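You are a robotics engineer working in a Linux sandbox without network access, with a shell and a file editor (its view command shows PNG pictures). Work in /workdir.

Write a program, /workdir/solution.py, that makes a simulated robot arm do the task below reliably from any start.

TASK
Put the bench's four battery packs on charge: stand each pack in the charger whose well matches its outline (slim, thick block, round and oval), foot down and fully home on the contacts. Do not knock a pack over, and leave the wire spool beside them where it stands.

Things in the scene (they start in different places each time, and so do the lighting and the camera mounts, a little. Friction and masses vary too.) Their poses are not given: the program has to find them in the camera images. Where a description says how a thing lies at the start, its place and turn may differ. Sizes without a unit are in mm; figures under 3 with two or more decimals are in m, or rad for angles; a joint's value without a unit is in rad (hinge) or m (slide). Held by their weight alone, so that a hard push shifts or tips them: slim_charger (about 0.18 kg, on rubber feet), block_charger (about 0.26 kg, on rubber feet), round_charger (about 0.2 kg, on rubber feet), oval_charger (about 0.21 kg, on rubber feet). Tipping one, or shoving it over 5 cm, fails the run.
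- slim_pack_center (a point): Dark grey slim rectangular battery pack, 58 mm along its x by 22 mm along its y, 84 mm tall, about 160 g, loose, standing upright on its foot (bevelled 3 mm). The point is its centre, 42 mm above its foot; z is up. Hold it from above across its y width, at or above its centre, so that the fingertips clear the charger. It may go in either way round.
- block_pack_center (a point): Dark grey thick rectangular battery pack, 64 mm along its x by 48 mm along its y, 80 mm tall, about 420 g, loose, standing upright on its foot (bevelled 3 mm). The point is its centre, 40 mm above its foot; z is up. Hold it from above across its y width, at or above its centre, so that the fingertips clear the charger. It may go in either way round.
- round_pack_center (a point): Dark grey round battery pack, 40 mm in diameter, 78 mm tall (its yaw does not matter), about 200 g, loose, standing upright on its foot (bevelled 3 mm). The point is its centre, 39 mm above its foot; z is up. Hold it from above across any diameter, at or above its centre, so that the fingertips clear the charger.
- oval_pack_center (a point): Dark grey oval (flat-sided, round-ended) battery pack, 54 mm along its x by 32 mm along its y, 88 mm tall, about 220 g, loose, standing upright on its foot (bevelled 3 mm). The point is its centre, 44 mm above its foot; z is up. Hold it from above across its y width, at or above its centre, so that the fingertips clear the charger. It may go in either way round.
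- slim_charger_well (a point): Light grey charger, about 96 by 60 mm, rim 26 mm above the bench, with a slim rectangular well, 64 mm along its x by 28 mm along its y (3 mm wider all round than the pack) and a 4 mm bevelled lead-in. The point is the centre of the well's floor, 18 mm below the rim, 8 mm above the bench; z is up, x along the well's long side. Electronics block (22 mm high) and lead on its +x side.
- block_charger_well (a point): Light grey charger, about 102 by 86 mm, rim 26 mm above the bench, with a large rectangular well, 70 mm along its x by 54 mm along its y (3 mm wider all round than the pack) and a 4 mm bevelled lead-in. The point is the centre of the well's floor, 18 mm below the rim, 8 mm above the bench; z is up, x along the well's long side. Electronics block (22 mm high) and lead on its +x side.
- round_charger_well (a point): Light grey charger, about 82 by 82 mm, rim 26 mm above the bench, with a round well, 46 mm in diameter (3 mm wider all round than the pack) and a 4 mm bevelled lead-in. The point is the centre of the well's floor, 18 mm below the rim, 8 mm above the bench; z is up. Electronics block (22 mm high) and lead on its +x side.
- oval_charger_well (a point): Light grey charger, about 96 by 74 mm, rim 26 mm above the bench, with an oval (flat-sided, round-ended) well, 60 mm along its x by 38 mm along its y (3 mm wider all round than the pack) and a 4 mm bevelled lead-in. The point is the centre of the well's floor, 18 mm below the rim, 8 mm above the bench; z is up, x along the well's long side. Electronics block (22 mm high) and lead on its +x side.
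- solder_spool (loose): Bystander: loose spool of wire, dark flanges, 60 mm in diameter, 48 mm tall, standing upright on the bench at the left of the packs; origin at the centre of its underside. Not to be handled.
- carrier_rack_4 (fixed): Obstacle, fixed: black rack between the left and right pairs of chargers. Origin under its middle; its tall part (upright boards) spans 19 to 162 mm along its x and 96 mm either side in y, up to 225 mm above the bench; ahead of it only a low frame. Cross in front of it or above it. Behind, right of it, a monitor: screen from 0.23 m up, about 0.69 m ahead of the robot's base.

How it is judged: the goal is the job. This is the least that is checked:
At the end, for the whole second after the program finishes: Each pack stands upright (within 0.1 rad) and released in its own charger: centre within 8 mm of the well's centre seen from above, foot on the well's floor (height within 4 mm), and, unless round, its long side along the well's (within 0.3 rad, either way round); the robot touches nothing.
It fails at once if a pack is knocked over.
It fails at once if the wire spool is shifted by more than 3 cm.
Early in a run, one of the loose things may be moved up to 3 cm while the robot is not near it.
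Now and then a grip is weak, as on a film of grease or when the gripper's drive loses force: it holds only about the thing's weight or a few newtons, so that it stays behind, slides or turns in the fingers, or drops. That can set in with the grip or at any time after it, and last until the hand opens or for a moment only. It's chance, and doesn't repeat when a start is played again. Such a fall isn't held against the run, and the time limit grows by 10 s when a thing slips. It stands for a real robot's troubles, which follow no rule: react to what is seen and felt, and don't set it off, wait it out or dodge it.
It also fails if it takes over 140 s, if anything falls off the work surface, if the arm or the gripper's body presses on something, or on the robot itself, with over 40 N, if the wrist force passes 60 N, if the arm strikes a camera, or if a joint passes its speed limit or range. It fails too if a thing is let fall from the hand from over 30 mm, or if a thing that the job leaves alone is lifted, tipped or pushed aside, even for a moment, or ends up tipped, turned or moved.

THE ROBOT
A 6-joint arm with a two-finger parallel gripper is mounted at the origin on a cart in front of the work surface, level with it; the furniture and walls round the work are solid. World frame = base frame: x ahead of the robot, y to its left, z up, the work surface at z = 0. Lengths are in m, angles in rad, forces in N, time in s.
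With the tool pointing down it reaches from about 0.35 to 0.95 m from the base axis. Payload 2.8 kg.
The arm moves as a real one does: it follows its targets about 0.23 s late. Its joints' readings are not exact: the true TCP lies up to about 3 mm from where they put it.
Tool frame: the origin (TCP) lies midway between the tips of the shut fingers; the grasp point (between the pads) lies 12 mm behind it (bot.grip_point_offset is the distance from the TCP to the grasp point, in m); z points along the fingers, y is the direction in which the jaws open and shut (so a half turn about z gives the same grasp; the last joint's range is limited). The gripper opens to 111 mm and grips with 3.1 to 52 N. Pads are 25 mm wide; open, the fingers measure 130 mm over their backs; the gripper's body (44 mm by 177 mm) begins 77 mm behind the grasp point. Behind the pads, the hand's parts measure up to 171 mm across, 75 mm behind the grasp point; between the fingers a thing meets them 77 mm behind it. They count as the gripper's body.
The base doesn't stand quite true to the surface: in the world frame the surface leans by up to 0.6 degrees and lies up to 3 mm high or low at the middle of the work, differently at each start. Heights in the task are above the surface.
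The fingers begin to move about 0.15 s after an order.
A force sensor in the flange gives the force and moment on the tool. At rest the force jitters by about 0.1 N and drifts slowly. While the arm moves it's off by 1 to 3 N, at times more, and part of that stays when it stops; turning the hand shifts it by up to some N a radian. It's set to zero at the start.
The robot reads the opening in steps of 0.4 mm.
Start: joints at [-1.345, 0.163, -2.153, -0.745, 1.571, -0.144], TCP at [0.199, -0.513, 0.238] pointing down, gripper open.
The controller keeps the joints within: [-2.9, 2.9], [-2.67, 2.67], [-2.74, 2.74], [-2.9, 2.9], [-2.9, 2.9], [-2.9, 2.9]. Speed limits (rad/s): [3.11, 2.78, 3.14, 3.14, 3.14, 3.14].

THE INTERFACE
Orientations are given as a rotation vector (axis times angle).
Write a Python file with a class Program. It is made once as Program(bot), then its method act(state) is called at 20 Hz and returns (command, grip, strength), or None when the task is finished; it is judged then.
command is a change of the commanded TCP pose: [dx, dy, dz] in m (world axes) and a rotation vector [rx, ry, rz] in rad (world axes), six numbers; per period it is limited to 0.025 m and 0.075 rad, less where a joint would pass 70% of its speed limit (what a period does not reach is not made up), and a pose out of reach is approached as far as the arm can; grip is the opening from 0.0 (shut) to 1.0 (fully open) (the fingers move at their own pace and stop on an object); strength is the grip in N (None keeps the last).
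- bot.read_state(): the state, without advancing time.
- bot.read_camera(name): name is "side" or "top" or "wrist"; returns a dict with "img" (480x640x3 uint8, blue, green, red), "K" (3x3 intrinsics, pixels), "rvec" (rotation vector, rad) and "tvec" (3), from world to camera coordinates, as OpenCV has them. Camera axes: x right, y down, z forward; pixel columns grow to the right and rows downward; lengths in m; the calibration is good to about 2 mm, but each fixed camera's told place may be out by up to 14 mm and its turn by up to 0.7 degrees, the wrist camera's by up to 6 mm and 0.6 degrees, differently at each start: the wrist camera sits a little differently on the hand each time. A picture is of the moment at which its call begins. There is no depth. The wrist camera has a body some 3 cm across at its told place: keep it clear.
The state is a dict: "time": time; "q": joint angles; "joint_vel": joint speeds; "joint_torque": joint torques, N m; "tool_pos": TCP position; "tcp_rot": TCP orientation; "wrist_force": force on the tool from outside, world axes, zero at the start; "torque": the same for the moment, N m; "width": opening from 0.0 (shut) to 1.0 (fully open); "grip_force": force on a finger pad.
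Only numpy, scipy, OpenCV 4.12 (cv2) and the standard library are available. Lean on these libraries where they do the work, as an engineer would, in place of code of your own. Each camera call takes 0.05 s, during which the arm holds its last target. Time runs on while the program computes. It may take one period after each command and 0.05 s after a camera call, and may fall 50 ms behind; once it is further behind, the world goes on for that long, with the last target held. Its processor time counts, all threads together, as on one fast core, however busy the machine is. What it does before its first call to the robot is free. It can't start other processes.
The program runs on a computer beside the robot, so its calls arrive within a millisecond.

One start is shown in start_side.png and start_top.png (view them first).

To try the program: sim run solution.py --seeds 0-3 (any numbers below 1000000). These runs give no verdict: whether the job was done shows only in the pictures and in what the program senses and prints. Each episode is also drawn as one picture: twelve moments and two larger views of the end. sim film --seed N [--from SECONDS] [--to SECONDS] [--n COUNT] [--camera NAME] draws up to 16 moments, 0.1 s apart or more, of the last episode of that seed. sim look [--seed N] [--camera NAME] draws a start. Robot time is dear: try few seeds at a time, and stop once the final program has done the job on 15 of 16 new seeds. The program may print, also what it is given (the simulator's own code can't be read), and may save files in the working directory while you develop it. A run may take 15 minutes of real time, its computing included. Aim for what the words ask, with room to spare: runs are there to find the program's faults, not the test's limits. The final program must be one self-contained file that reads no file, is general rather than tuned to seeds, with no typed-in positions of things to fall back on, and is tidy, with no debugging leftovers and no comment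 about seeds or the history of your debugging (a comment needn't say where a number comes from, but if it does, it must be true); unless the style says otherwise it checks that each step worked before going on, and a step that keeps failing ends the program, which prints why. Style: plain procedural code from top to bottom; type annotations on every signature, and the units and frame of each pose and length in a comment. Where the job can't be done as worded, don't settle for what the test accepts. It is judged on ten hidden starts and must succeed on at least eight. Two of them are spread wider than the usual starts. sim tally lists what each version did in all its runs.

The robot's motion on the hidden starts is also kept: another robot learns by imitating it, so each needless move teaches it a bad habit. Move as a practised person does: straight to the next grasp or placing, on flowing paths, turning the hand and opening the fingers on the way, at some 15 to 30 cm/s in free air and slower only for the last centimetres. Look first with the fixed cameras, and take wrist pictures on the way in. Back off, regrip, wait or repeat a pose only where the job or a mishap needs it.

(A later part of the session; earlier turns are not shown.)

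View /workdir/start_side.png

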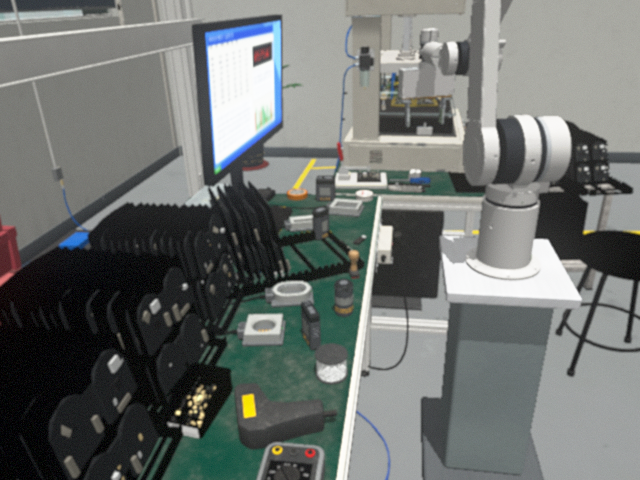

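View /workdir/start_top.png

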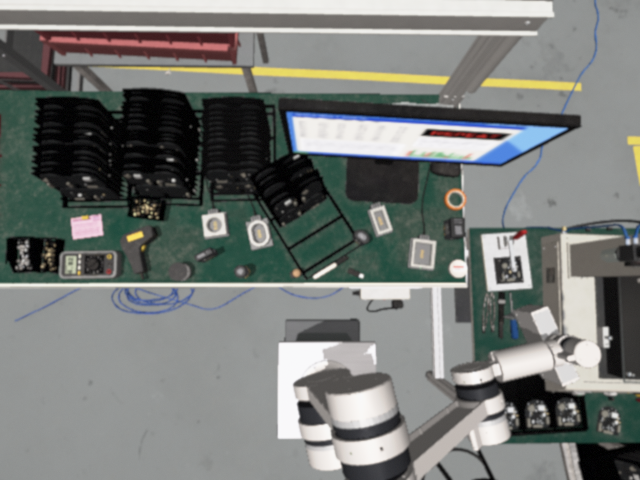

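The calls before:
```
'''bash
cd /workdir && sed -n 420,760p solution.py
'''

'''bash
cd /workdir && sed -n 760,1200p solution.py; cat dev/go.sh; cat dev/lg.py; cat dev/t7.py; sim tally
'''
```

```text
    cores = cv2.morphologyEx(dark, cv2.MORPH_OPEN, cv2.getStructuringElement(cv2.MORPH_ELLIPSE, (27, 27)))
    count, areas = cv2.connectedComponents(cores)
    black = 0.3 * np.median(brightness[greenness(image) > 0.1])
    racks = [area for area in range(1, count) if np.percentile(brightness[areas == area], 10) < black]
    if not racks:
        raise TaskError("the top camera does not show the racks")
    return distance_map(cv2.dilate(np.isin(areas, racks).astype(np.uint8), np.ones((15, 15), np.uint8)) & dark)


def find_things(view: View, shapes: list[Shape], racks: Array) -> list[Thing]:
    """One of each of some shapes of the same colour, standing on the mat clear of the racks."""
    size = np.sqrt(0.02 * min(shape.reach for shape in shapes)) / MAP_CELL  # cells
    image = bench_map(view, shapes[0].height / 2)
    mat = (greenness(image) > 0.08).astype(np.float32)
    colour = shapes[0].colour(image, local_mat(image, MAP_CELL))
    colour = np.maximum(colour, binary_fill_holes(colour > 0.5) * (1 - mat)).astype(np.float32)
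    blobs = cv2.GaussianBlur(colour, (0, 0), 0.6 * size) - cv2.GaussianBlur(colour, (0, 0), 1.4 * size)
    blobs *= (racks > 0) & (cv2.GaussianBlur(mat, (0, 0), 2 * size) > 0.3)
    peaks = np.argwhere((blobs == maximum_filter(blobs, round(3 * size))) & (blobs > 0.1))
    peaks = peaks[np.argsort(-blobs[tuple(peaks.T)])][:5 * len(shapes) - 10]
    places = np.c_[peaks * MAP_CELL + WORK_AREA[0], np.zeros(len(peaks))]
    radius = 0.6 * size * MAP_CELL + 0.006
    matches = [[search(view, shape, place, radius, all_yaws(shape)) for place in places] for shape in shapes]
    scores = np.array([[score for score, _ in row] for row in matches])
    centres = [matches[row][column][1][:3, 3] for column, row in enumerate(scores.argmax(axis=0))]
    for better, worse in itertools.combinations(np.argsort(-scores.max(axis=0)), 2):
        if apart(centres[better], centres[worse]) < 0.04:
            scores[:, worse] = 0.0
    rows, columns = linear_sum_assignment(scores, maximize=True)
    if len(rows) < len(shapes) or scores[rows, columns].min() < 0.35:
        raise TaskError("the top camera does not show all the packs and chargers")
    poses = [matches[row][column][1] for row, column in zip(rows, columns)]
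    return [Thing(shape, pose, pose[:3, 3].copy()) for shape, pose in zip(shapes, poses)]


# ---------------------------------------------------------------- what the program knows

@dataclass
class Job:
    bot: Any
    state: dict[str, Any]
    target: Array  # commanded hand pose
    told_mount: Array  # told pose of the wrist camera, tool frame
    mount: Array  # its true pose, tool frame
    racks: Array  # map of the distance to the racks, m
    clutter: Array  # map of the distance to anything that is not bare mat, m
    packs: dict[str, Thing]
    chargers: dict[str, Thing]
    spool: Thing
    map_error: Array = field(default_factory=lambda: np.zeros(3))  # m, world: true less mapped place
    opening: float = JAW_SPAN  # commanded, m
    strength: float = GRIP_FORCE  # commanded, N
    picture_time: float = -np.inf  # s, of the last wrist picture


def tool_pose(state: dict[str, Any]) -> Array:
    """Measured pose of the tool, world."""
    return make_pose(state["tool_pos"], state["tcp_rot"])


def jaw_width(job: Job) -> float:
    """Measured opening, m."""
    return job.state["width"] * JAW_SPAN


def calibrate_mount(view: View, opening: float) -> Array:
    """True pose of the wrist camera (tool frame) from the pads in a tool-frame view; opening in m."""
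    told = make_pose(view.camera[:3, 3])
    pads = Shape([part - told[:3, 3] for part in pad_parts(opening)], olive)
    spread = variances(0.004, 0.004, 0.004, 0.005, 0.005, 0.005)
    fit = fit_outline(view, [pads], told, spread, (16, 12, 8, 5, 3, 3))
    if fit.support < 0.5:
        raise TaskError("the wrist camera does not show the finger pads")
    return told @ np.linalg.inv(fit.pose) @ view.camera


def survey(bot: Any, state: dict[str, Any]) -> Job:
    """Map the bench with the top camera and calibrate the wrist camera, before any move."""
    top, wrist = make_view(bot.read_camera("top")), make_view(bot.read_camera("wrist"))
    wrist.camera = np.linalg.inv(tool_pose(state)) @ wrist.camera
    mount = calibrate_mount(wrist, state["width"] * JAW_SPAN)
    racks = find_racks(top)
    clutter = distance_map(greenness(bench_map(top, 0.0)) < 0.05)
    *packs, spool = find_things(top, [*PACK_SHAPES, SPOOL_SHAPE], racks)
    chargers = find_things(top, CHARGER_SHAPES, racks)
    hand = np.r_[state["tool_pos"], heading(tool_pose(state)), 0.0]
    return Job(bot, state, hand, wrist.camera, mount, racks, clutter,
               dict(zip(KINDS, packs)), dict(zip(KINDS, chargers)), spool)


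def all_things(job: Job) -> list[Thing]:
    return [*job.packs.values(), *job.chargers.values(), job.spool]


def register_map(job: Job) -> None:
    """Shift what only the top camera has seen by the error that the wrist camera has shown in it."""
    untouched = [thing for thing in all_things(job) if thing.mapped is not None]
    errors = [thing.pose[:3, 3] - thing.mapped for thing in untouched if thing.seen > 0]
    if errors:
        job.map_error = np.median(errors, axis=0)
    for thing in untouched:
        if thing.seen < 0:
            thing.pose[:3, 3] = thing.mapped + job.map_error


def clearance(job: Job, points: Array) -> Array:
    """Distance (m) from world points to the racks, seen from above."""
    cells = np.round((points[..., :2] - job.map_error[:2] - WORK_AREA[0]) / MAP_CELL).astype(int)
    cells = np.clip(cells, 0, np.array(job.racks.shape) - 1)
    return job.racks[cells[..., 0], cells[..., 1]]


# ---------------------------------------------------------------- following things with the wrist camera

@dataclass
class Load:
    """A pack in the hand."""
    kind: str
    pose: Array  # tool frame
    label: Shape
    label_fit: Array  # pose that fitted the label alone when the pack last moved, tool frame
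    gripped_at: Array  # m, tool frame: the foot at the grip
    slides: list[float]  # m by which the foot had left that place, picture by picture


def picture_due(job: Job) -> bool:
    return job.state["time"] - job.picture_time > PICTURE_INTERVAL - 0.01


def wrist_view(job: Job) -> View:
    """A wrist picture in the world frame, with the hand masked."""
    view = make_view(job.bot.read_camera("wrist"))
    tool = view.camera @ np.linalg.inv(job.told_mount)
    view.camera = tool @ job.mount
    for part in hand_parts(jaw_width(job)):
        fill_hull(view.clear, project(view, transform(tool, part)), 0)
    view.time = job.picture_time = job.state["time"]
    return view


def acquire(view: View, thing: Thing, near: Array, radius: float, yaws: Array) -> bool:
    """Get a fix on a standing thing within radius (m) of near (m, world), at about one of yaws (rad)."""
    shape = thing.shape
    turn = 0.1 if shape.period else 1e-4  # rad
    _, pose = search(view, shape, near, radius, yaws)
    score, pose = search(view, shape, pose[:3, 3], 0.008, heading(pose) + np.arange(-1, 2) * turn)
    fit = fit_outline(view, [shape], pose, variances(0.005, 0.005, 0.004, 1e-4, 1e-4, turn), (8, 5, 3))
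    found = score > 0.7 * fit.sight and fit.support > 0.62 and fit.sight > 0.3
    if found:
        thing.pose, thing.spread, thing.seen = fit.pose, fit.spread, view.time
    return found


def in_view(thing: Thing, time: float) -> bool:
    """Whether the wrist camera's fix on a thing is still fresh at a time in s."""
    return thing.spread is not None and time - thing.seen < 1.2


def observe(view: View, thing: Thing) -> None:
    """Update a standing thing's world pose from a wrist view, if the view shows enough of it."""
    distance = apart(thing.pose[:3, 3], view.camera[:3, 3])
    if distance > 0.25:
        return
    outline = project(view, transform(thing.pose, silhouette(view, thing.shape, thing.pose)[0]))
    sight = cv2.remap(view.clear, outline[None].astype(np.float32), None, cv2.INTER_NEAREST).mean()
    if in_view(thing, view.time) and sight > 0.25:
        drift = variances(0.001, 0.001, 0.0005, 0.0, 0.0, 0.01 if thing.shape.period else 0.0)
        fit = fit_outline(view, [thing.shape], thing.pose, thing.spread + drift, (6, 3))
        if fit.support > 0.6:
            thing.pose, thing.spread, thing.seen = fit.pose, fit.spread, view.time
            return
    if sight > (0.15 if distance < 0.1 else 0.6):
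        turns = np.arange(-2, 3) * 0.22 if thing.shape.period else np.zeros(1)
        acquire(view, thing, thing.pose[:3, 3], 0.05, heading(thing.pose) + turns)


def fit_in_hand(view: View, shapes: list[Shape], prior: Array) -> Fit:
    """Fit, in a tool-frame view, a pack that can slide between the pads and pivot about their middle."""
    moves = np.array([[0.002, 0, 0, 0, 0, 0], [0, 0, 0.008, 0, 0, 0], [0.0036, 0, 0, 0, 0.06, 0]])
    spread = moves.T @ moves + variances(1e-4, 5e-4, 1e-4, 0.005, 1e-4, 0.005)
    return fit_outline(view, shapes, prior, spread, (8, 5, 3))


def take_load(job: Job, kind: str) -> Load:
    """Note how a pack that has just been gripped sits in the hand, and how its label looks there."""
    pack, view = job.packs[kind], replace(wrist_view(job), camera=job.mount)
    pose = np.linalg.inv(tool_pose(job.state)) @ make_pose(pack.pose[:3, 3], (0.0, 0.0, job.target[3]))
    pose[1, 3] = 0.0
    labels = [label_shape(kind, end) for end in (1, -1)]
    label = max(labels, key=lambda shape: fit_in_hand(view, [shape], pose).support)
    fit = fit_in_hand(view, [label], fit_in_hand(view, [label], pose).pose)
    return Load(kind, pose, label, fit.pose, pose[:3, 3], [0.0, 0.0])


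def follow_load(job: Job, view: View, load: Load) -> None:
    """Update where the pack sits in the hand from a wrist view, then mask it in that view.

    The label, which looks the same against any background, tells whether the pack has moved.  The
    outline helps to tell how, except over the charger.
    """
    shape, close_up = job.packs[load.kind].shape, replace(view, camera=job.mount)
    tool = view.camera @ np.linalg.inv(job.mount)
    fit = fit_in_hand(close_up, [load.label], load.label_fit)
    if fit.support < 0.7:
        for slide, pivot in ((0.010, 0.0), (0.020, 0.0), (0.030, 0.0), (0.0, -0.25)):
            guess = nudge(load.label_fit, np.array([0.06 * pivot, 0.0, slide, 0.0, pivot, 0.0]))
            other = fit_in_hand(close_up, [load.label], guess)
            fit = other if other.support > fit.support + 0.15 else fit
    before, now = (project(close_up, transform(pose, load.label.parts[0])) for pose in (load.label_fit, fit.pose))
    DEBUG.append((np.linalg.norm(now - before, axis=1).mean(), fit.support))  # DEV
    if fit.support > 0.6 and np.linalg.norm(now - before, axis=1).mean() > 1.5:
        load.pose = fit.pose @ np.linalg.inv(load.label_fit) @ load.pose
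        load.label_fit = fit.pose
        if apart(tool[:3, 3], job.chargers[load.kind].pose[:3, 3]) > 0.1:
            whole = fit_in_hand(close_up, [shape, load.label], load.pose)
            whole = fit_in_hand(close_up, [shape, load.label], whole.pose)
            load.pose = whole.pose if whole.support > 0.7 else load.pose
    load.slides.append(float(np.linalg.norm(load.pose[:3, 3] - load.gripped_at)))
    fill_hull(view.clear, project(view, transform(tool @ load.pose, shape.parts[0] * (1.1, 1.1, 1.0))), 0)


def is_seated(job: Job, view: View, kind: str) -> bool:
    """Whether a wrist view shows a pack's label where it is when the pack is home in its well."""
    charger = job.chargers[kind]
    home = nudge(charger.pose, np.array([0.0, 0.0, WELL_FLOOR, 0.0, 0.0, 0.0]))
    spread = variances(0.004, 0.004, 0.005, 1e-4, 1e-4, 0.05)
    fit = max((fit_outline(view, [label_shape(kind, end)], home, spread, (14, 8, 5, 3)) for end in (1, -1)),
              key=lambda fit: fit.support)
    off = difference(fit.pose, home)
    print("  seated?", (off[:3] * 1000).round(1), round(fit.support, 2), round(fit.sight, 2))  # DEV
    return fit.support > 0.45 and np.hypot(off[0], off[1]) < 0.007 and off[2] < 0.007


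# ---------------------------------------------------------------- moving the hand

@dataclass
class Gate:
    height: float  # m above the goal, below which the fingers or their load could hit something
    play: float  # m by which the hand may be off sideways there
    ready: Callable[[], bool]


def hand_matrix(hand: Array) -> Array:
    """World pose of the tool at a hand pose."""
    pose = make_pose(hand[:3])
    pose[:3, :3] = Rotation.from_euler("ZYX", (hand[3], -hand[4], np.pi)).as_matrix()
    return pose


def joint_angles(hands: Array) -> Array:
    """The first four joints and, nearly, the last one (rad) for each of some hand poses."""
    x, y, z, yaw, lean = hands.T
    back, up = TOOL_LENGTH * np.sin(lean), TOOL_LENGTH * np.cos(lean)
    x, y = x - back * np.cos(yaw), y - back * np.sin(yaw)
    radius = np.sqrt(x * x + y * y - WRIST_OFFSET ** 2)
    base = np.arctan2(y, x) - np.arctan2(WRIST_OFFSET, radius)
    slope = np.arctan2(back * np.cos(yaw - base), up)
    out, rise = radius - WRIST_LINK * np.cos(slope), z + up - WRIST_LINK * np.sin(slope) - SHOULDER_HEIGHT
    cosine = (out ** 2 + rise ** 2 - UPPER_ARM ** 2 - FOREARM ** 2) / (2 * UPPER_ARM * FOREARM)
    bend = np.arccos(np.clip(cosine, -1.0, 1.0))
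    shoulder = np.arctan2(out, rise) - np.arctan2(FOREARM * np.sin(bend), UPPER_ARM + FOREARM * np.cos(bend))
    return np.column_stack([base, shoulder, -bend, np.pi / 2 - slope - shoulder - bend, base - yaw])


def send(job: Job, hand: Array) -> Steps:
    """Spend one period moving the target towards a hand pose, within the controller's limits."""
    change = hand - job.target
    swing = np.abs(np.diff(joint_angles(np.array([job.target, hand])), axis=0)).max()
    excess = max(np.linalg.norm(change[:3]) / 0.0245, np.linalg.norm(change[3:]) / 0.073, swing / 0.09)
    reached = job.target + change / max(excess, 1.0)
    command = difference(hand_matrix(reached), hand_matrix(job.target))
    job.target = reached
    yield command, job.opening / JAW_SPAN, job.strength


def clock(job: Job) -> float:
    """The time (s), counting a picture taken in this period."""
    return max(job.state["time"], job.picture_time + PERIOD)


def wait_until(job: Job, done: Callable[[], Any], limit: float) -> Steps:
    """Hold the target until done() gives something or for limit seconds; return what it gave."""
    end = job.state["time"] + limit
    while not (result := done()) and job.state["time"] < end:
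        yield from send(job, job.target)
    return result


def crossing(job: Job, start: Array, end: Array) -> Array:
    """Points (x, y in m, world) from start to end, bowed towards the robot to pass the racks."""
    line = np.linspace(start[:2], end[:2], 60)
    ends = clearance(job, line[[0, -1]])
    distance = np.linalg.norm(line[:, None] - line[[0, -1]], axis=2)
    wanted = np.minimum(RACK_BERTH, (ends - 0.006 + 0.3 * distance).min(axis=1))
    shifts = np.arange(0.0, 0.2, MAP_CELL)
    free = clearance(job, line[:, None] - shifts[:, None] * (1.0, 0.0)) >= wanted[:, None]
    needed = bow = shifts[free.argmax(axis=1)]
    for _ in range(25):
        bow = np.maximum(needed, gaussian_filter1d(bow, 4.0))
        bow[[0, -1]] = 0.0
    return line - bow[:, None] * (1.0, 0.0)


def resample(path: Array) -> Array:
    """Hand poses (or their leading coordinates) evenly spaced PATH_STEP apart along a path."""
    run = np.r_[0.0, np.cumsum(np.linalg.norm(np.diff(path * METRIC[:path.shape[1]], axis=0), axis=1))]
    stations = np.linspace(0.0, run[-1], max(round(run[-1] / PATH_STEP), 2) + 1)
    return np.column_stack([np.interp(stations, run, column) for column in path.T])


def route(job: Job, start: Array, end: Array, height: float) -> Array:
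    """Hand poses from start up to height (m, world), across and down to end, turning while aloft."""
    across = crossing(job, start, end)
    levels = np.linspace(max(start[2], height), max(end[2], height), len(across))
    line = resample(np.vstack([start[:3], np.c_[across, levels], end[:3]]))
    margin = min(60, len(line) - 1)
    padded = np.pad(line, ((margin, margin), (0, 0)), mode="reflect", reflect_type="odd")
    line = gaussian_filter1d(padded, ROUNDING / PATH_STEP, axis=0, radius=margin)[margin:-margin]
    aloft = np.cumsum(np.r_[0.0, ramp(line[1:, 2], min(height, line[:, 2].max()) - 0.045, height)])
    return resample(np.c_[line, start[3:] + np.outer(aloft / aloft[-1], (end - start)[3:])])


def speed_limits(path: Array, creep: float) -> Array:
    """Speed (m/s) allowed along a path: less in bends, and CREEP_SPEED over its last creep metres."""
    bend = np.linalg.norm(np.gradient(np.gradient(path[:, :3], axis=0), axis=0), axis=1) / PATH_STEP ** 2
    limits = np.minimum(SPEED, np.sqrt(ACCELERATION / (gaussian_filter1d(bend, 3.0) + 1e-6)))
    swing = np.abs(np.gradient(joint_angles(path), axis=0)).max(axis=1) / PATH_STEP  # rad/m
    limits = np.minimum(limits, 1.2 / (swing + 1e-6))
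    left = np.arange(len(path))[::-1] * PATH_STEP
    limits = np.minimum(limits, CREEP_SPEED + 5.0 * np.maximum(left - creep, 0.0))
    for index in range(len(path) - 2, -1, -1):
        limits[index] = min(limits[index], np.sqrt(limits[index + 1] ** 2 + 2 * ACCELERATION * PATH_STEP))
    return limits


def travel(job: Job, goal: Callable[[], Array], height: float, watch: Callable[[], str | None] = lambda: None,
           gate: Gate | None = None, creep: float = 0.0) -> Steps:
    """Move to the hand pose goal(), which may shift on the way, crossing at height (m, world).

    The hand passes the gate only when ready and lined up.  watch() is called every period and ends
    the move by naming what it noticed.  Returns that, "arrived", or "held up" at the gate.
```

```text
    the move by naming what it noticed.  Returns that, "arrived", or "held up" at the gate.
    """
    path = route(job, job.target, goal(), height)
    limits, last = speed_limits(path, creep), len(path) - 1
    moved = np.cumsum(np.linalg.norm(np.gradient(path, axis=0) * METRIC * (1, 1, 0.05, 1, 1), axis=1) + 1e-9)
    blend = ramp(moved / moved[-1], 0.0, 0.9)  # share of a shift of the goal that applies along the path
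    place, speed, waited, before = 0.0, 0.0, 0.0, clock(job) - PERIOD
    correction, trim = np.zeros(5), np.zeros(5)  # hand pose offsets, for the goal's shift and the arm's error
    while not (noticed := watch()):
        elapsed, before = np.clip(clock(job) - before, PERIOD, 2 * PERIOD), clock(job)
        end, left = goal(), (last - place) * PATH_STEP
        error = (end - path[-1]) * blend[round(place)] - correction
        correction += error * min(elapsed / 0.15, 0.15 * elapsed / (np.linalg.norm(error * METRIC) + 1e-9))
        speed = min(speed + ACCELERATION * elapsed, limits[round(place)])
        if gate and left > gate.height - 0.003:
            off = job.state["tool_pos"] - end[:3]
            allowed = gate.play + 0.12 * max(off[2] - gate.height, 0.0)
            if not gate.ready() or max(np.hypot(off[0], off[1]), np.linalg.norm(error * METRIC)) > allowed:
                to_gate = max(left - gate.height, 0.0)
                speed = min(speed, np.sqrt(2 * ACCELERATION * to_gate), to_gate / elapsed)
                waited += elapsed * (speed < 0.01)
                if waited > 2.0:
                    return "held up"
                if waited > 0.3 and speed < 0.01:
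                    trim[:2] -= 2.0 * elapsed * np.clip(off[:2], -0.005, 0.005)
        place = min(place + speed * elapsed / PATH_STEP, last)
        hand = np.array([np.interp(place, np.arange(last + 1), column) for column in path.T]) + correction + trim
        yield from send(job, hand)
        if place == last and np.allclose(job.target, hand):
            print("    waited %.2f" % waited)  # DEV
            return "arrived"
    print("    waited %.2f" % waited)  # DEV
    return noticed


def rise_to(job: Job, level: float) -> Steps:
    """Move straight up until the TCP is at level (m, world), unless it is higher already."""
    end = np.r_[job.target[:2], max(level, job.target[2]), job.target[3:]]
    yield from travel(job, lambda: end, 0.0)


# ---------------------------------------------------------------- choosing grasps and places

@dataclass
class Plan:
    kind: str
    pick: Array  # hand pose
    put: Array  # hand pose
    cost: float  # m of travel, with penalties


def hand_on(kind: str, foot: Array, yaw: float, lean: float) -> Array:
    """Hand pose with the pads over the upper half of a pack whose foot is at a point (m, world)."""
    ahead = PAD_MIDDLE * np.sin(lean) * np.array([np.cos(yaw), np.sin(yaw)])
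    return np.r_[foot[:2] + ahead, foot[2] + PACK_SIZE[kind][2] / 2 + 0.002, yaw, lean]


def hand_placing(load: Load, foot: Array, yaw: float) -> Array:
    """Hand pose that holds the load upright with its foot at a point (m, world)."""
    hand = np.r_[0.0, 0.0, 0.0, yaw, np.arctan2(load.pose[0, 2], -load.pose[2, 2])]
    hand[:3] = foot - transform(hand_matrix(hand), load.pose[:3, 3])
    return hand


def aligned_yaw(thing: Thing, kind: str, yaw: float) -> float:
    """The hand's yaw (rad) nearest to the given one that lies along a pack or a well."""
    return yaw if kind == "round" else yaw + wrap(heading(thing.pose) - yaw, np.pi)


def well_floor(charger: Thing) -> Array:
    """Centre of a well's floor, m, world."""
    return charger.pose[:3, 3] + (0.0, 0.0, WELL_FLOOR)


def strain(hands: Array) -> Array:
    """How far each of some hand poses takes the elbow and last joint past their safe ranges, as m."""
    joints = np.abs(joint_angles(hands))
    return 0.3 * np.maximum(joints[:, 2] - 2.71, 0.0) + 0.2 * np.maximum(joints[:, 4] - 2.72, 0.0)


def crowding(job: Job, hand: Array, kind: str) -> float:
    """How far (m) a hand pose brings camera, body and fingers within their margins of other things."""
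    tool = hand_matrix(hand)
    camera = (tool @ job.mount)[:3, 3]
    body = np.array([(x, y, -0.089) for x in (-0.022, 0.022) for y in (-0.088, 0.0, 0.088)])
    side = PACK_SIZE[kind][1] / 2 + FINGER_GAP + 0.005
    fingers = transform(tool, np.array([(x, y, 0.0) for x in (-0.008, 0.008) for y in (-side, side)]))
    others = [job.spool] + [pack for name, pack in job.packs.items() if name != kind]
    room = min(np.linalg.norm(fingers[:, :2] - other.pose[:2, 3], axis=1).min() - other.shape.reach
               for other in others)
    shortfalls = [0.024 - clearance(job, camera), camera[0] + 0.035 - MONITOR_X, 0.015 - room,
                  0.012 - clearance(job, transform(tool, body)).min()]
    return float(np.maximum(shortfalls, 0.0).sum())


def plan_grasp(job: Job, kind: str) -> Plan:
    """The hand poses at a pack and at its charger with the least turning and leaning that is safe."""
    start, pack, charger = job.target, job.packs[kind], job.chargers[kind]
    ways = crossing(job, start, pack.pose[:3, 3]), crossing(job, pack.pose[:3, 3], charger.pose[:3, 3])

    def options(thing: Thing, foot: Array, lean: float) -> list[tuple[Array, float]]:
        yaws = heading(thing.pose) + np.arange(-1, 2) * np.pi
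        if kind == "round":
            yaws = wrap(start[3] + np.arange(12) * np.pi / 6)
        hands = np.array([hand_on(kind, foot, yaw, lean) for yaw in yaws if abs(yaw) < 3.8])
        return [(hand, PENALTY * (excess + crowding(job, hand, kind))) for hand, excess in zip(hands, strain(hands))]

    def leg_cost(way: Array, first: Array, second: Array) -> float:
        hands = np.c_[way, np.full(len(way), CRUISE_HEIGHT), np.linspace(first[3:], second[3:], len(way))]
        return np.linalg.norm((second - first) * METRIC) + PENALTY * strain(hands).max()

    best = Plan(kind, start, start, np.inf)
    for lean in (0.0, 0.15, 0.3):
        puts = options(charger, well_floor(charger), lean)
        for pick, pick_penalty in options(pack, pack.pose[:3, 3], lean):
            so_far = lean + pick_penalty + leg_cost(ways[0], start, pick)
            for put, put_penalty in puts:
                cost = so_far + put_penalty + 0.05 * abs(put[3])
                if cost < best.cost:
                    cost += leg_cost(ways[1], pick, put)
                    best = min(best, Plan(kind, pick, put, cost), key=lambda plan: plan.cost)
    return best


def working_order(job: Job) -> tuple[str, ...]:
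    """The order of the packs with the least empty-handed travel."""
    def empty_travel(order: tuple[str, ...]) -> float:
        starts = [job.target] + [job.chargers[kind].pose[:3, 3] for kind in order]
        return sum(apart(job.packs[kind].pose[:3, 3], start) for kind, start in zip(order, starts))

    return min(itertools.permutations(KINDS), key=empty_travel)


def free_spot(job: Job, kind: str) -> Array:
    """The nearest place (m, world) to stand the held pack: bare mat, or where it was taken from."""
    pack = job.packs[kind]
    cells = np.argwhere((job.clutter > pack.shape.reach + 0.008) & (job.racks > 0.11))
    spots = np.c_[cells * MAP_CELL + WORK_AREA[0], np.zeros(len(cells))] + job.map_error
    usable = strain(np.c_[spots + (0.0, 0.0, 0.045), np.tile(job.target[3:], (len(spots), 1))]) == 0
    for thing in all_things(job):
        if thing is not pack:
            usable &= np.linalg.norm(spots[:, :2] - thing.pose[:2, 3], axis=1) > thing.shape.reach + 0.06
    spots = np.vstack([pack.pose[:3, 3], spots[usable]])
    return spots[np.linalg.norm(spots[:, :2] - job.target[:2], axis=1).argmin()]


# ---------------------------------------------------------------- the steps of the job

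def look_for(job: Job, kind: str, things: dict[str, Thing], load: Load | None) -> Steps:
    """Look down on where a pack or charger should be and search widely; return whether it was found."""
    thing, yaw = things[kind], job.target[3]
    near = thing.pose[:3, 3].copy()
    hand = np.r_[near[:2] - 0.03 * np.array([np.cos(yaw), np.sin(yaw)]), 0.24, yaw, job.target[4]]
    yield from travel(job, lambda: hand, hand[2])
    yield from wait_until(job, lambda: np.abs(job.state["joint_vel"]).max() < 0.05, 1.0)
    view = wrist_view(job)
    if load:
        follow_load(job, view, load)
    if thing.seen < 0:
        for other in things.values():
            place = other.pose
            if other is not thing and other.seen < 0 and acquire(view, other, near, 0.04, all_yaws(other.shape)):
                thing.pose, thing.mapped, other.mapped = place, other.mapped, thing.mapped
                return True
    return any(acquire(view, thing, near, radius, all_yaws(thing.shape)) for radius in (0.04, 0.09, 0.15))


def open_hand(job: Job, kind: str) -> Steps:
    """Open the fingers clear of a pack."""
    job.opening = PACK_SIZE[kind][1] + 2 * FINGER_GAP
    if not (yield from wait_until(job, lambda: jaw_width(job) > PACK_SIZE[kind][1] + 0.008, 2.0)):
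        raise TaskError("the fingers do not open")


def pick_up(job: Job, plan: Plan) -> Steps:
    """Go to a pack and grip it.  Returns "gripped", "missed" or "held up"."""
    kind, pack = plan.kind, job.packs[plan.kind]
    width = PACK_SIZE[kind][1]

    def goal() -> Array:
        return hand_on(kind, pack.pose[:3, 3], aligned_yaw(pack, kind, plan.pick[3]), plan.pick[4])

    def watch() -> None:
        tcp = job.state["tool_pos"]
        if tcp[2] > 0.11:
            job.opening = width + 2 * FINGER_GAP
        if picture_due(job) and tcp[2] > pack.pose[2, 3] + pack.shape.height - 0.01 and apart(tcp, goal()) < 0.33:
            view = wrist_view(job)
            if in_view(pack, view.time):
                observe(view, job.chargers[kind])
            observe(view, pack)

    astride = np.abs((goal() - job.target) / (0.008, 0.008, 0.05, 0.1, 0.35)).max() < 1.0
    gate = None if astride else Gate(pack.shape.height / 2 + 0.008, 0.006, lambda: in_view(pack, clock(job)))
    if (yield from travel(job, goal, 0.0 if astride else CRUISE_HEIGHT, watch, gate)) == "held up":
        return "held up"
    yield from wait_until(job, lambda: np.linalg.norm(job.state["tool_pos"] - job.target[:3]) < 0.010, 0.5)
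    register_map(job)
    job.opening, job.strength, pack.mapped = 0.0, GRIP_FORCE, None
    widths = [np.inf]

    def closed() -> bool:
        widths.append(jaw_width(job))
        return job.state["grip_force"] > 0.7 * GRIP_FORCE or (job.state["grip_force"] > 1 and widths[-1] == widths[-2])

    yield from wait_until(job, closed, 1.5)
    print("  gripped %.2f w%.1f f%.1f" % (job.state["time"], jaw_width(job) * 1000, job.state["grip_force"]), (1000 * (job.state["tool_pos"] - goal()[:3])).round(1), "z", pack.pose[2, 3].round(4))  # DEV
    return "gripped" if abs(jaw_width(job) - width) < 0.004 else "missed"


def lower_onto(job: Job, load: Load, surface: Callable[[], Array], yaw: Callable[[], float], height: float,
               charger: Thing | None) -> Steps:
    """Carry the load at height (m, world) and lower it until its foot touches surface() (m, world).

    Returns "down", "blocked" (touched too high), "held up", "slipping" or "lost".
    """
    forces = []  # N, upward on the tool, before any touch

    def pressing() -> float:
        return job.state["wrist_force"][2] - np.median(forces[-12:])

    def goal() -> Array:
        return hand_placing(load, surface() - (0.0, 0.0, OVERTRAVEL), yaw())

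    def watch() -> str | None:
        if jaw_width(job) < PACK_SIZE[load.kind][1] - 0.006:
            return "lost"
        foot = transform(tool_pose(job.state), load.pose[:3, 3])
        distance = apart(foot, surface())
        above = foot[2] - surface()[2] if distance < 0.015 else np.inf
        job.strength = SEATING_GRIP if above < 0.032 else GRIP_FORCE
        forces.append(job.state["wrist_force"][2])
        if above < 0.06 and pressing() > CONTACT_FORCE:
            print("  touch %.2f" % job.state["time"], (1000 * (foot - surface())).round(1), job.state["wrist_force"].round(1), "slide %.1f" % (1000 * max(load.slides)))  # DEV
            return "blocked" if above > 0.008 else "down"
        if picture_due(job) and above > 0.02:
            view = wrist_view(job)
            follow_load(job, view, load)
            if charger:
                observe(view, charger)
                creeping = min(np.diff(load.slides[-3:])) > 0.0025 and load.slides[-1] > 0.008
                if distance > 0.08 and (creeping or load.slides[-1] > 0.02):
                    return "slipping"
        return None

    gate = None
    if charger:
        gate = Gate(RIM_HEIGHT - WELL_FLOOR + OVERTRAVEL + 0.006, 0.003, lambda: in_view(charger, clock(job)))
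    outcome = yield from travel(job, goal, height, watch, gate, OVERTRAVEL + 0.003)
    if outcome == "arrived":
        outcome = (yield from wait_until(job, watch, 0.4)) or "down"
    if outcome in ("down", "blocked"):
        yield from send(job, np.r_[job.target[:2], job.state["tool_pos"][2] + 0.002, job.target[3:]])
    if outcome == "down":  # a pack that is let go while pressed down springs back and rocks
        yield from wait_until(job, lambda: pressing() < CONTACT_FORCE, 0.3)
        print("  unloaded %.2f %.1f" % (job.state["time"], pressing()))  # DEV
    return outcome


def seat(job: Job, plan: Plan, load: Load) -> Steps:
    """Carry the load to its charger and lower it onto the well's floor; returns as lower_onto."""
    charger = job.chargers[plan.kind]
    aim, height = np.zeros(3), CRUISE_HEIGHT  # m, world: offset from the well's centre, and crossing height
    for _ in range(3):
        outcome = yield from lower_onto(job, load, lambda: well_floor(charger) + aim,
                                        lambda: aligned_yaw(charger, plan.kind, plan.put[3]), height, charger)
        if outcome == "blocked":
            push = job.state["wrist_force"][:2]
            aim[:2] += 0.002 * push / max(np.linalg.norm(push), 5.0)
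            height = job.target[2] + 0.055
        elif outcome == "held up" and (yield from look_for(job, plan.kind, job.chargers, load)):
            height = CRUISE_HEIGHT
        else:
            break
        print(f"{plan.kind} pack: {outcome} at its charger, trying again")
    return outcome


def charge_pack(job: Job, kind: str) -> Steps:
    """Put one pack on charge, gripping it anew after a mishap."""
    pack, charger = job.packs[kind], job.chargers[kind]
    for _ in range(ATTEMPTS):
        plan = plan_grasp(job, kind)
        print(kind, plan.pick.round(3), plan.put.round(3), round(plan.cost, 2))  # DEV
        outcome = yield from pick_up(job, plan)
        if outcome == "gripped":
            load = take_load(job, kind)
            outcome = yield from seat(job, plan, load)
            if outcome == "down":
                yield from open_hand(job, kind)
                pack.pose = nudge(charger.pose, np.array([0.0, 0.0, WELL_FLOOR, 0.0, 0.0, 0.0]))
                if (yield from wait_until(job, lambda: is_seated(job, wrist_view(job), kind), 0.8)):
                    return
                outcome = "not seated"
            elif outcome != "lost":
                print(f"{kind} pack: {outcome}, standing it on the bench for a new grip")
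                spot, yaw = free_spot(job, kind), job.target[3]
                height = CRUISE_HEIGHT if apart(spot, job.target) > 0.03 else job.target[2]
                outcome = yield from lower_onto(job, load, lambda: spot, lambda: yaw, height, None)
            foot = transform(tool_pose(job.state), load.pose[:3, 3])
            pack.pose = make_pose(np.r_[foot[:2], pack.pose[2, 3]], (0.0, 0.0, job.target[3]))
        yield from open_hand(job, kind)
        if outcome == "down":
            continue
        print(f"{kind} pack: {outcome}, looking for it")
        pack.spread = None
        found = yield from look_for(job, kind, job.packs, None)
        if charger.seen > 0 and apart(job.target, well_floor(charger)) < 0.1 and is_seated(job, wrist_view(job), kind):
            return
        if not found:
            raise TaskError(f"the {kind} pack is not to be seen standing")
    raise TaskError(f"the {kind} pack is not on charge after {ATTEMPTS} attempts")


def charge_all(job: Job) -> Steps:
    yield from send(job, job.target)
    for kind in working_order(job):
        yield from charge_pack(job, kind)
    yield from rise_to(job, 0.14)
    yield from wait_until(job, lambda: job.state["tool_pos"][2] > 0.13, 1.0)
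    print("All four packs are on charge.")


class Program:
    def __init__(self, bot: Any) -> None:
        self.bot = bot
        self.job: Job | None = None
        self.steps: Steps | None = None

    def act(self, state: dict[str, Any]) -> Command | None:
        try:
            if self.job is None:
                self.job = survey(self.bot, state)
                self.steps = charge_all(self.job)
            self.job.state = state
            return next(self.steps, None)
        except TaskError as error:
            print(f"Stopped: {error}.")
            return None
#!/bin/bash
# usage: go.sh source seeds
cd /workdir; cat $1 dev/logger.py > dev/run.py; sim run dev/run.py --seeds $2 > dev/out.txt; cat dev/out.txt
python3 - <<'P'
import re,os
seed=None
for l in open('/workdir/dev/out.txt'):
    m=re.match(r'seed (\d+):',l)
    if m: seed=m.group(1)
    m=re.search(r'LOG (\d+)',l)
    if m: os.system(f'cd /workdir/dev; cat log_{m.group(1)}.pkl* > L{seed}.pkl; rm log_{m.group(1)}.pkl*')
P
import sys,pickle,numpy as np,cv2
sys.path.insert(0,'/workdir/dev')
def load(s):
    f=open(f'/workdir/dev/L{s}.pkl','rb');S=[];W=[];T=[];C=[]
    try:
        while 1:
            r=pickle.load(f)
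            if r[0]=='st': S.append(r[1])
            elif r[0]=='cmd': C.append((S[-1],)+r[1:])
            elif r[1]=='wrist': W.append((S[-1],r[2]))
            else: T.append((S[-1],r[1],r[2]))
    except (EOFError,pickle.UnpicklingError): pass
    return S,W,T,C
def sheet(ims,n=4,name='z'):
    ims=ims+[ims[0]*0]*(-len(ims)%n)
    cv2.imwrite(f'/workdir/dev/{name}.png',np.vstack([np.hstack(ims[i:i+n]) for i in range(0,len(ims),n)]))
if __name__=='__main__':
    S,W,T,C=load(sys.argv[1]);a,b=map(float,sys.argv[2:4])
    W=[w for w in W if a<=w[0]['time']<=b]; W=W[::-(-len(W)//16)]
    ims=[]
    for st,c in W:
        im=cv2.resize(c['img'][:400],None,fx=.75,fy=.75,interpolation=cv2.INTER_AREA);cv2.putText(im,'%.2f z%.3f'%(st['time'],st['tool_pos'][2]),(5,20),0,.6,(0,0,255),2);ims.append(im)
    sheet(ims)
    if len(sys.argv)>4:
        np.set_printoptions(precision=1,suppress=True,linewidth=200)
        for st,r,t,_,_ in C:
            if a<=st['time']<=b: print('%.2f'%st['time'],t[:3]*1000,'%.2f'%t[3],st['tool_pos']*1000,st['wrist_force'],st['torque']*100,'w%.1f g%.1f'%(st['width']*111,st['grip_force']))
from lg import *
sys.path.insert(0,'/workdir')
from solution import *
import types
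np.set_printoptions(precision=1,suppress=True,linewidth=250)
def mkjob(S,W,T):
    it=iter([T[0][2],W[0][1]]);return survey(types.SimpleNamespace(read_camera=lambda n:next(it)),S[0])
if __name__=='__main__':
 for s in sys.argv[1:]:
  S,W,T,C=load(s);job=mkjob(S,W,T);prev=0;L=None
  for st,c in W[1:]+[(S[0],W[0][1])]:
    job.state=st;job.bot.read_camera=lambda n:c;w=jaw_width(job);g=st['grip_force']>5
    cm=[x for x in C if x[0]['time']>=st['time']][0]
    for k in KINDS: job.packs[k].pose=cm[3][k];job.chargers[k].pose=cm[4][k]
    if g and not prev:
        kind=min(KINDS,key=lambda k:abs(PACK_SIZE[k][1]-w));job.target=cm[2];L=take_load(job,kind);DEBUG.clear();t0=st['time']
    elif g: follow_load(job,wrist_view(job),L)
    elif prev and DEBUG:
        d=np.array(DEBUG);print(s,kind,'%.1f'%t0,'px',d[:,0],'minsup %.2f'%d[:,1].min(),'slide',np.unique(np.round(np.array(L.slides)*1000,1)))
    prev=g
version 1, dev/probe.py: 1 runs, on seeds 0; peak wrist force 0 N, highest fall 0 mm, largest shift of a thing to be left alone 0 mm
version 2, dev/probe.py: 11 runs, on seeds 1-11; peak wrist force 0 N, highest fall 0 mm, largest shift of a thing to be left alone 0 mm
version 3, dev/survey.py: 2 runs, on seeds 5,11; peak wrist force 2 N, highest fall 0 mm, largest shift of a thing to be left alone 0 mm
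version 4, dev/run.py: 1 runs, on seeds 11; peak wrist force 7 N, highest fall 0 mm, largest shift of a thing to be left alone 0 mm
version 5, dev/run.py: 1 runs, on seeds 11; peak wrist force 48 N, highest fall 1 mm, largest shift of a thing to be left alone 0 mm
version 6, dev/run.py: 4 runs, on seeds 0-3; peak wrist force 26 N, highest fall 583 mm, largest shift of a thing to be left alone 7 mm
version 7, dev/run.py: 2 runs, on seeds 0-1; peak wrist force 61 N, highest fall 1 mm, largest shift of a thing to be left alone 0 mm
version 8, dev/run.py: 5 runs, on seeds 0-4; peak wrist force 25 N, highest fall 0 mm, largest shift of a thing to be left alone 0 mm
version 9, dev/run.py: 6 runs, on seeds 5-10; peak wrist force 65 N, highest fall 0 mm, largest shift of a thing to be left alone 0 mm
The program as it stands hasn't run.
```

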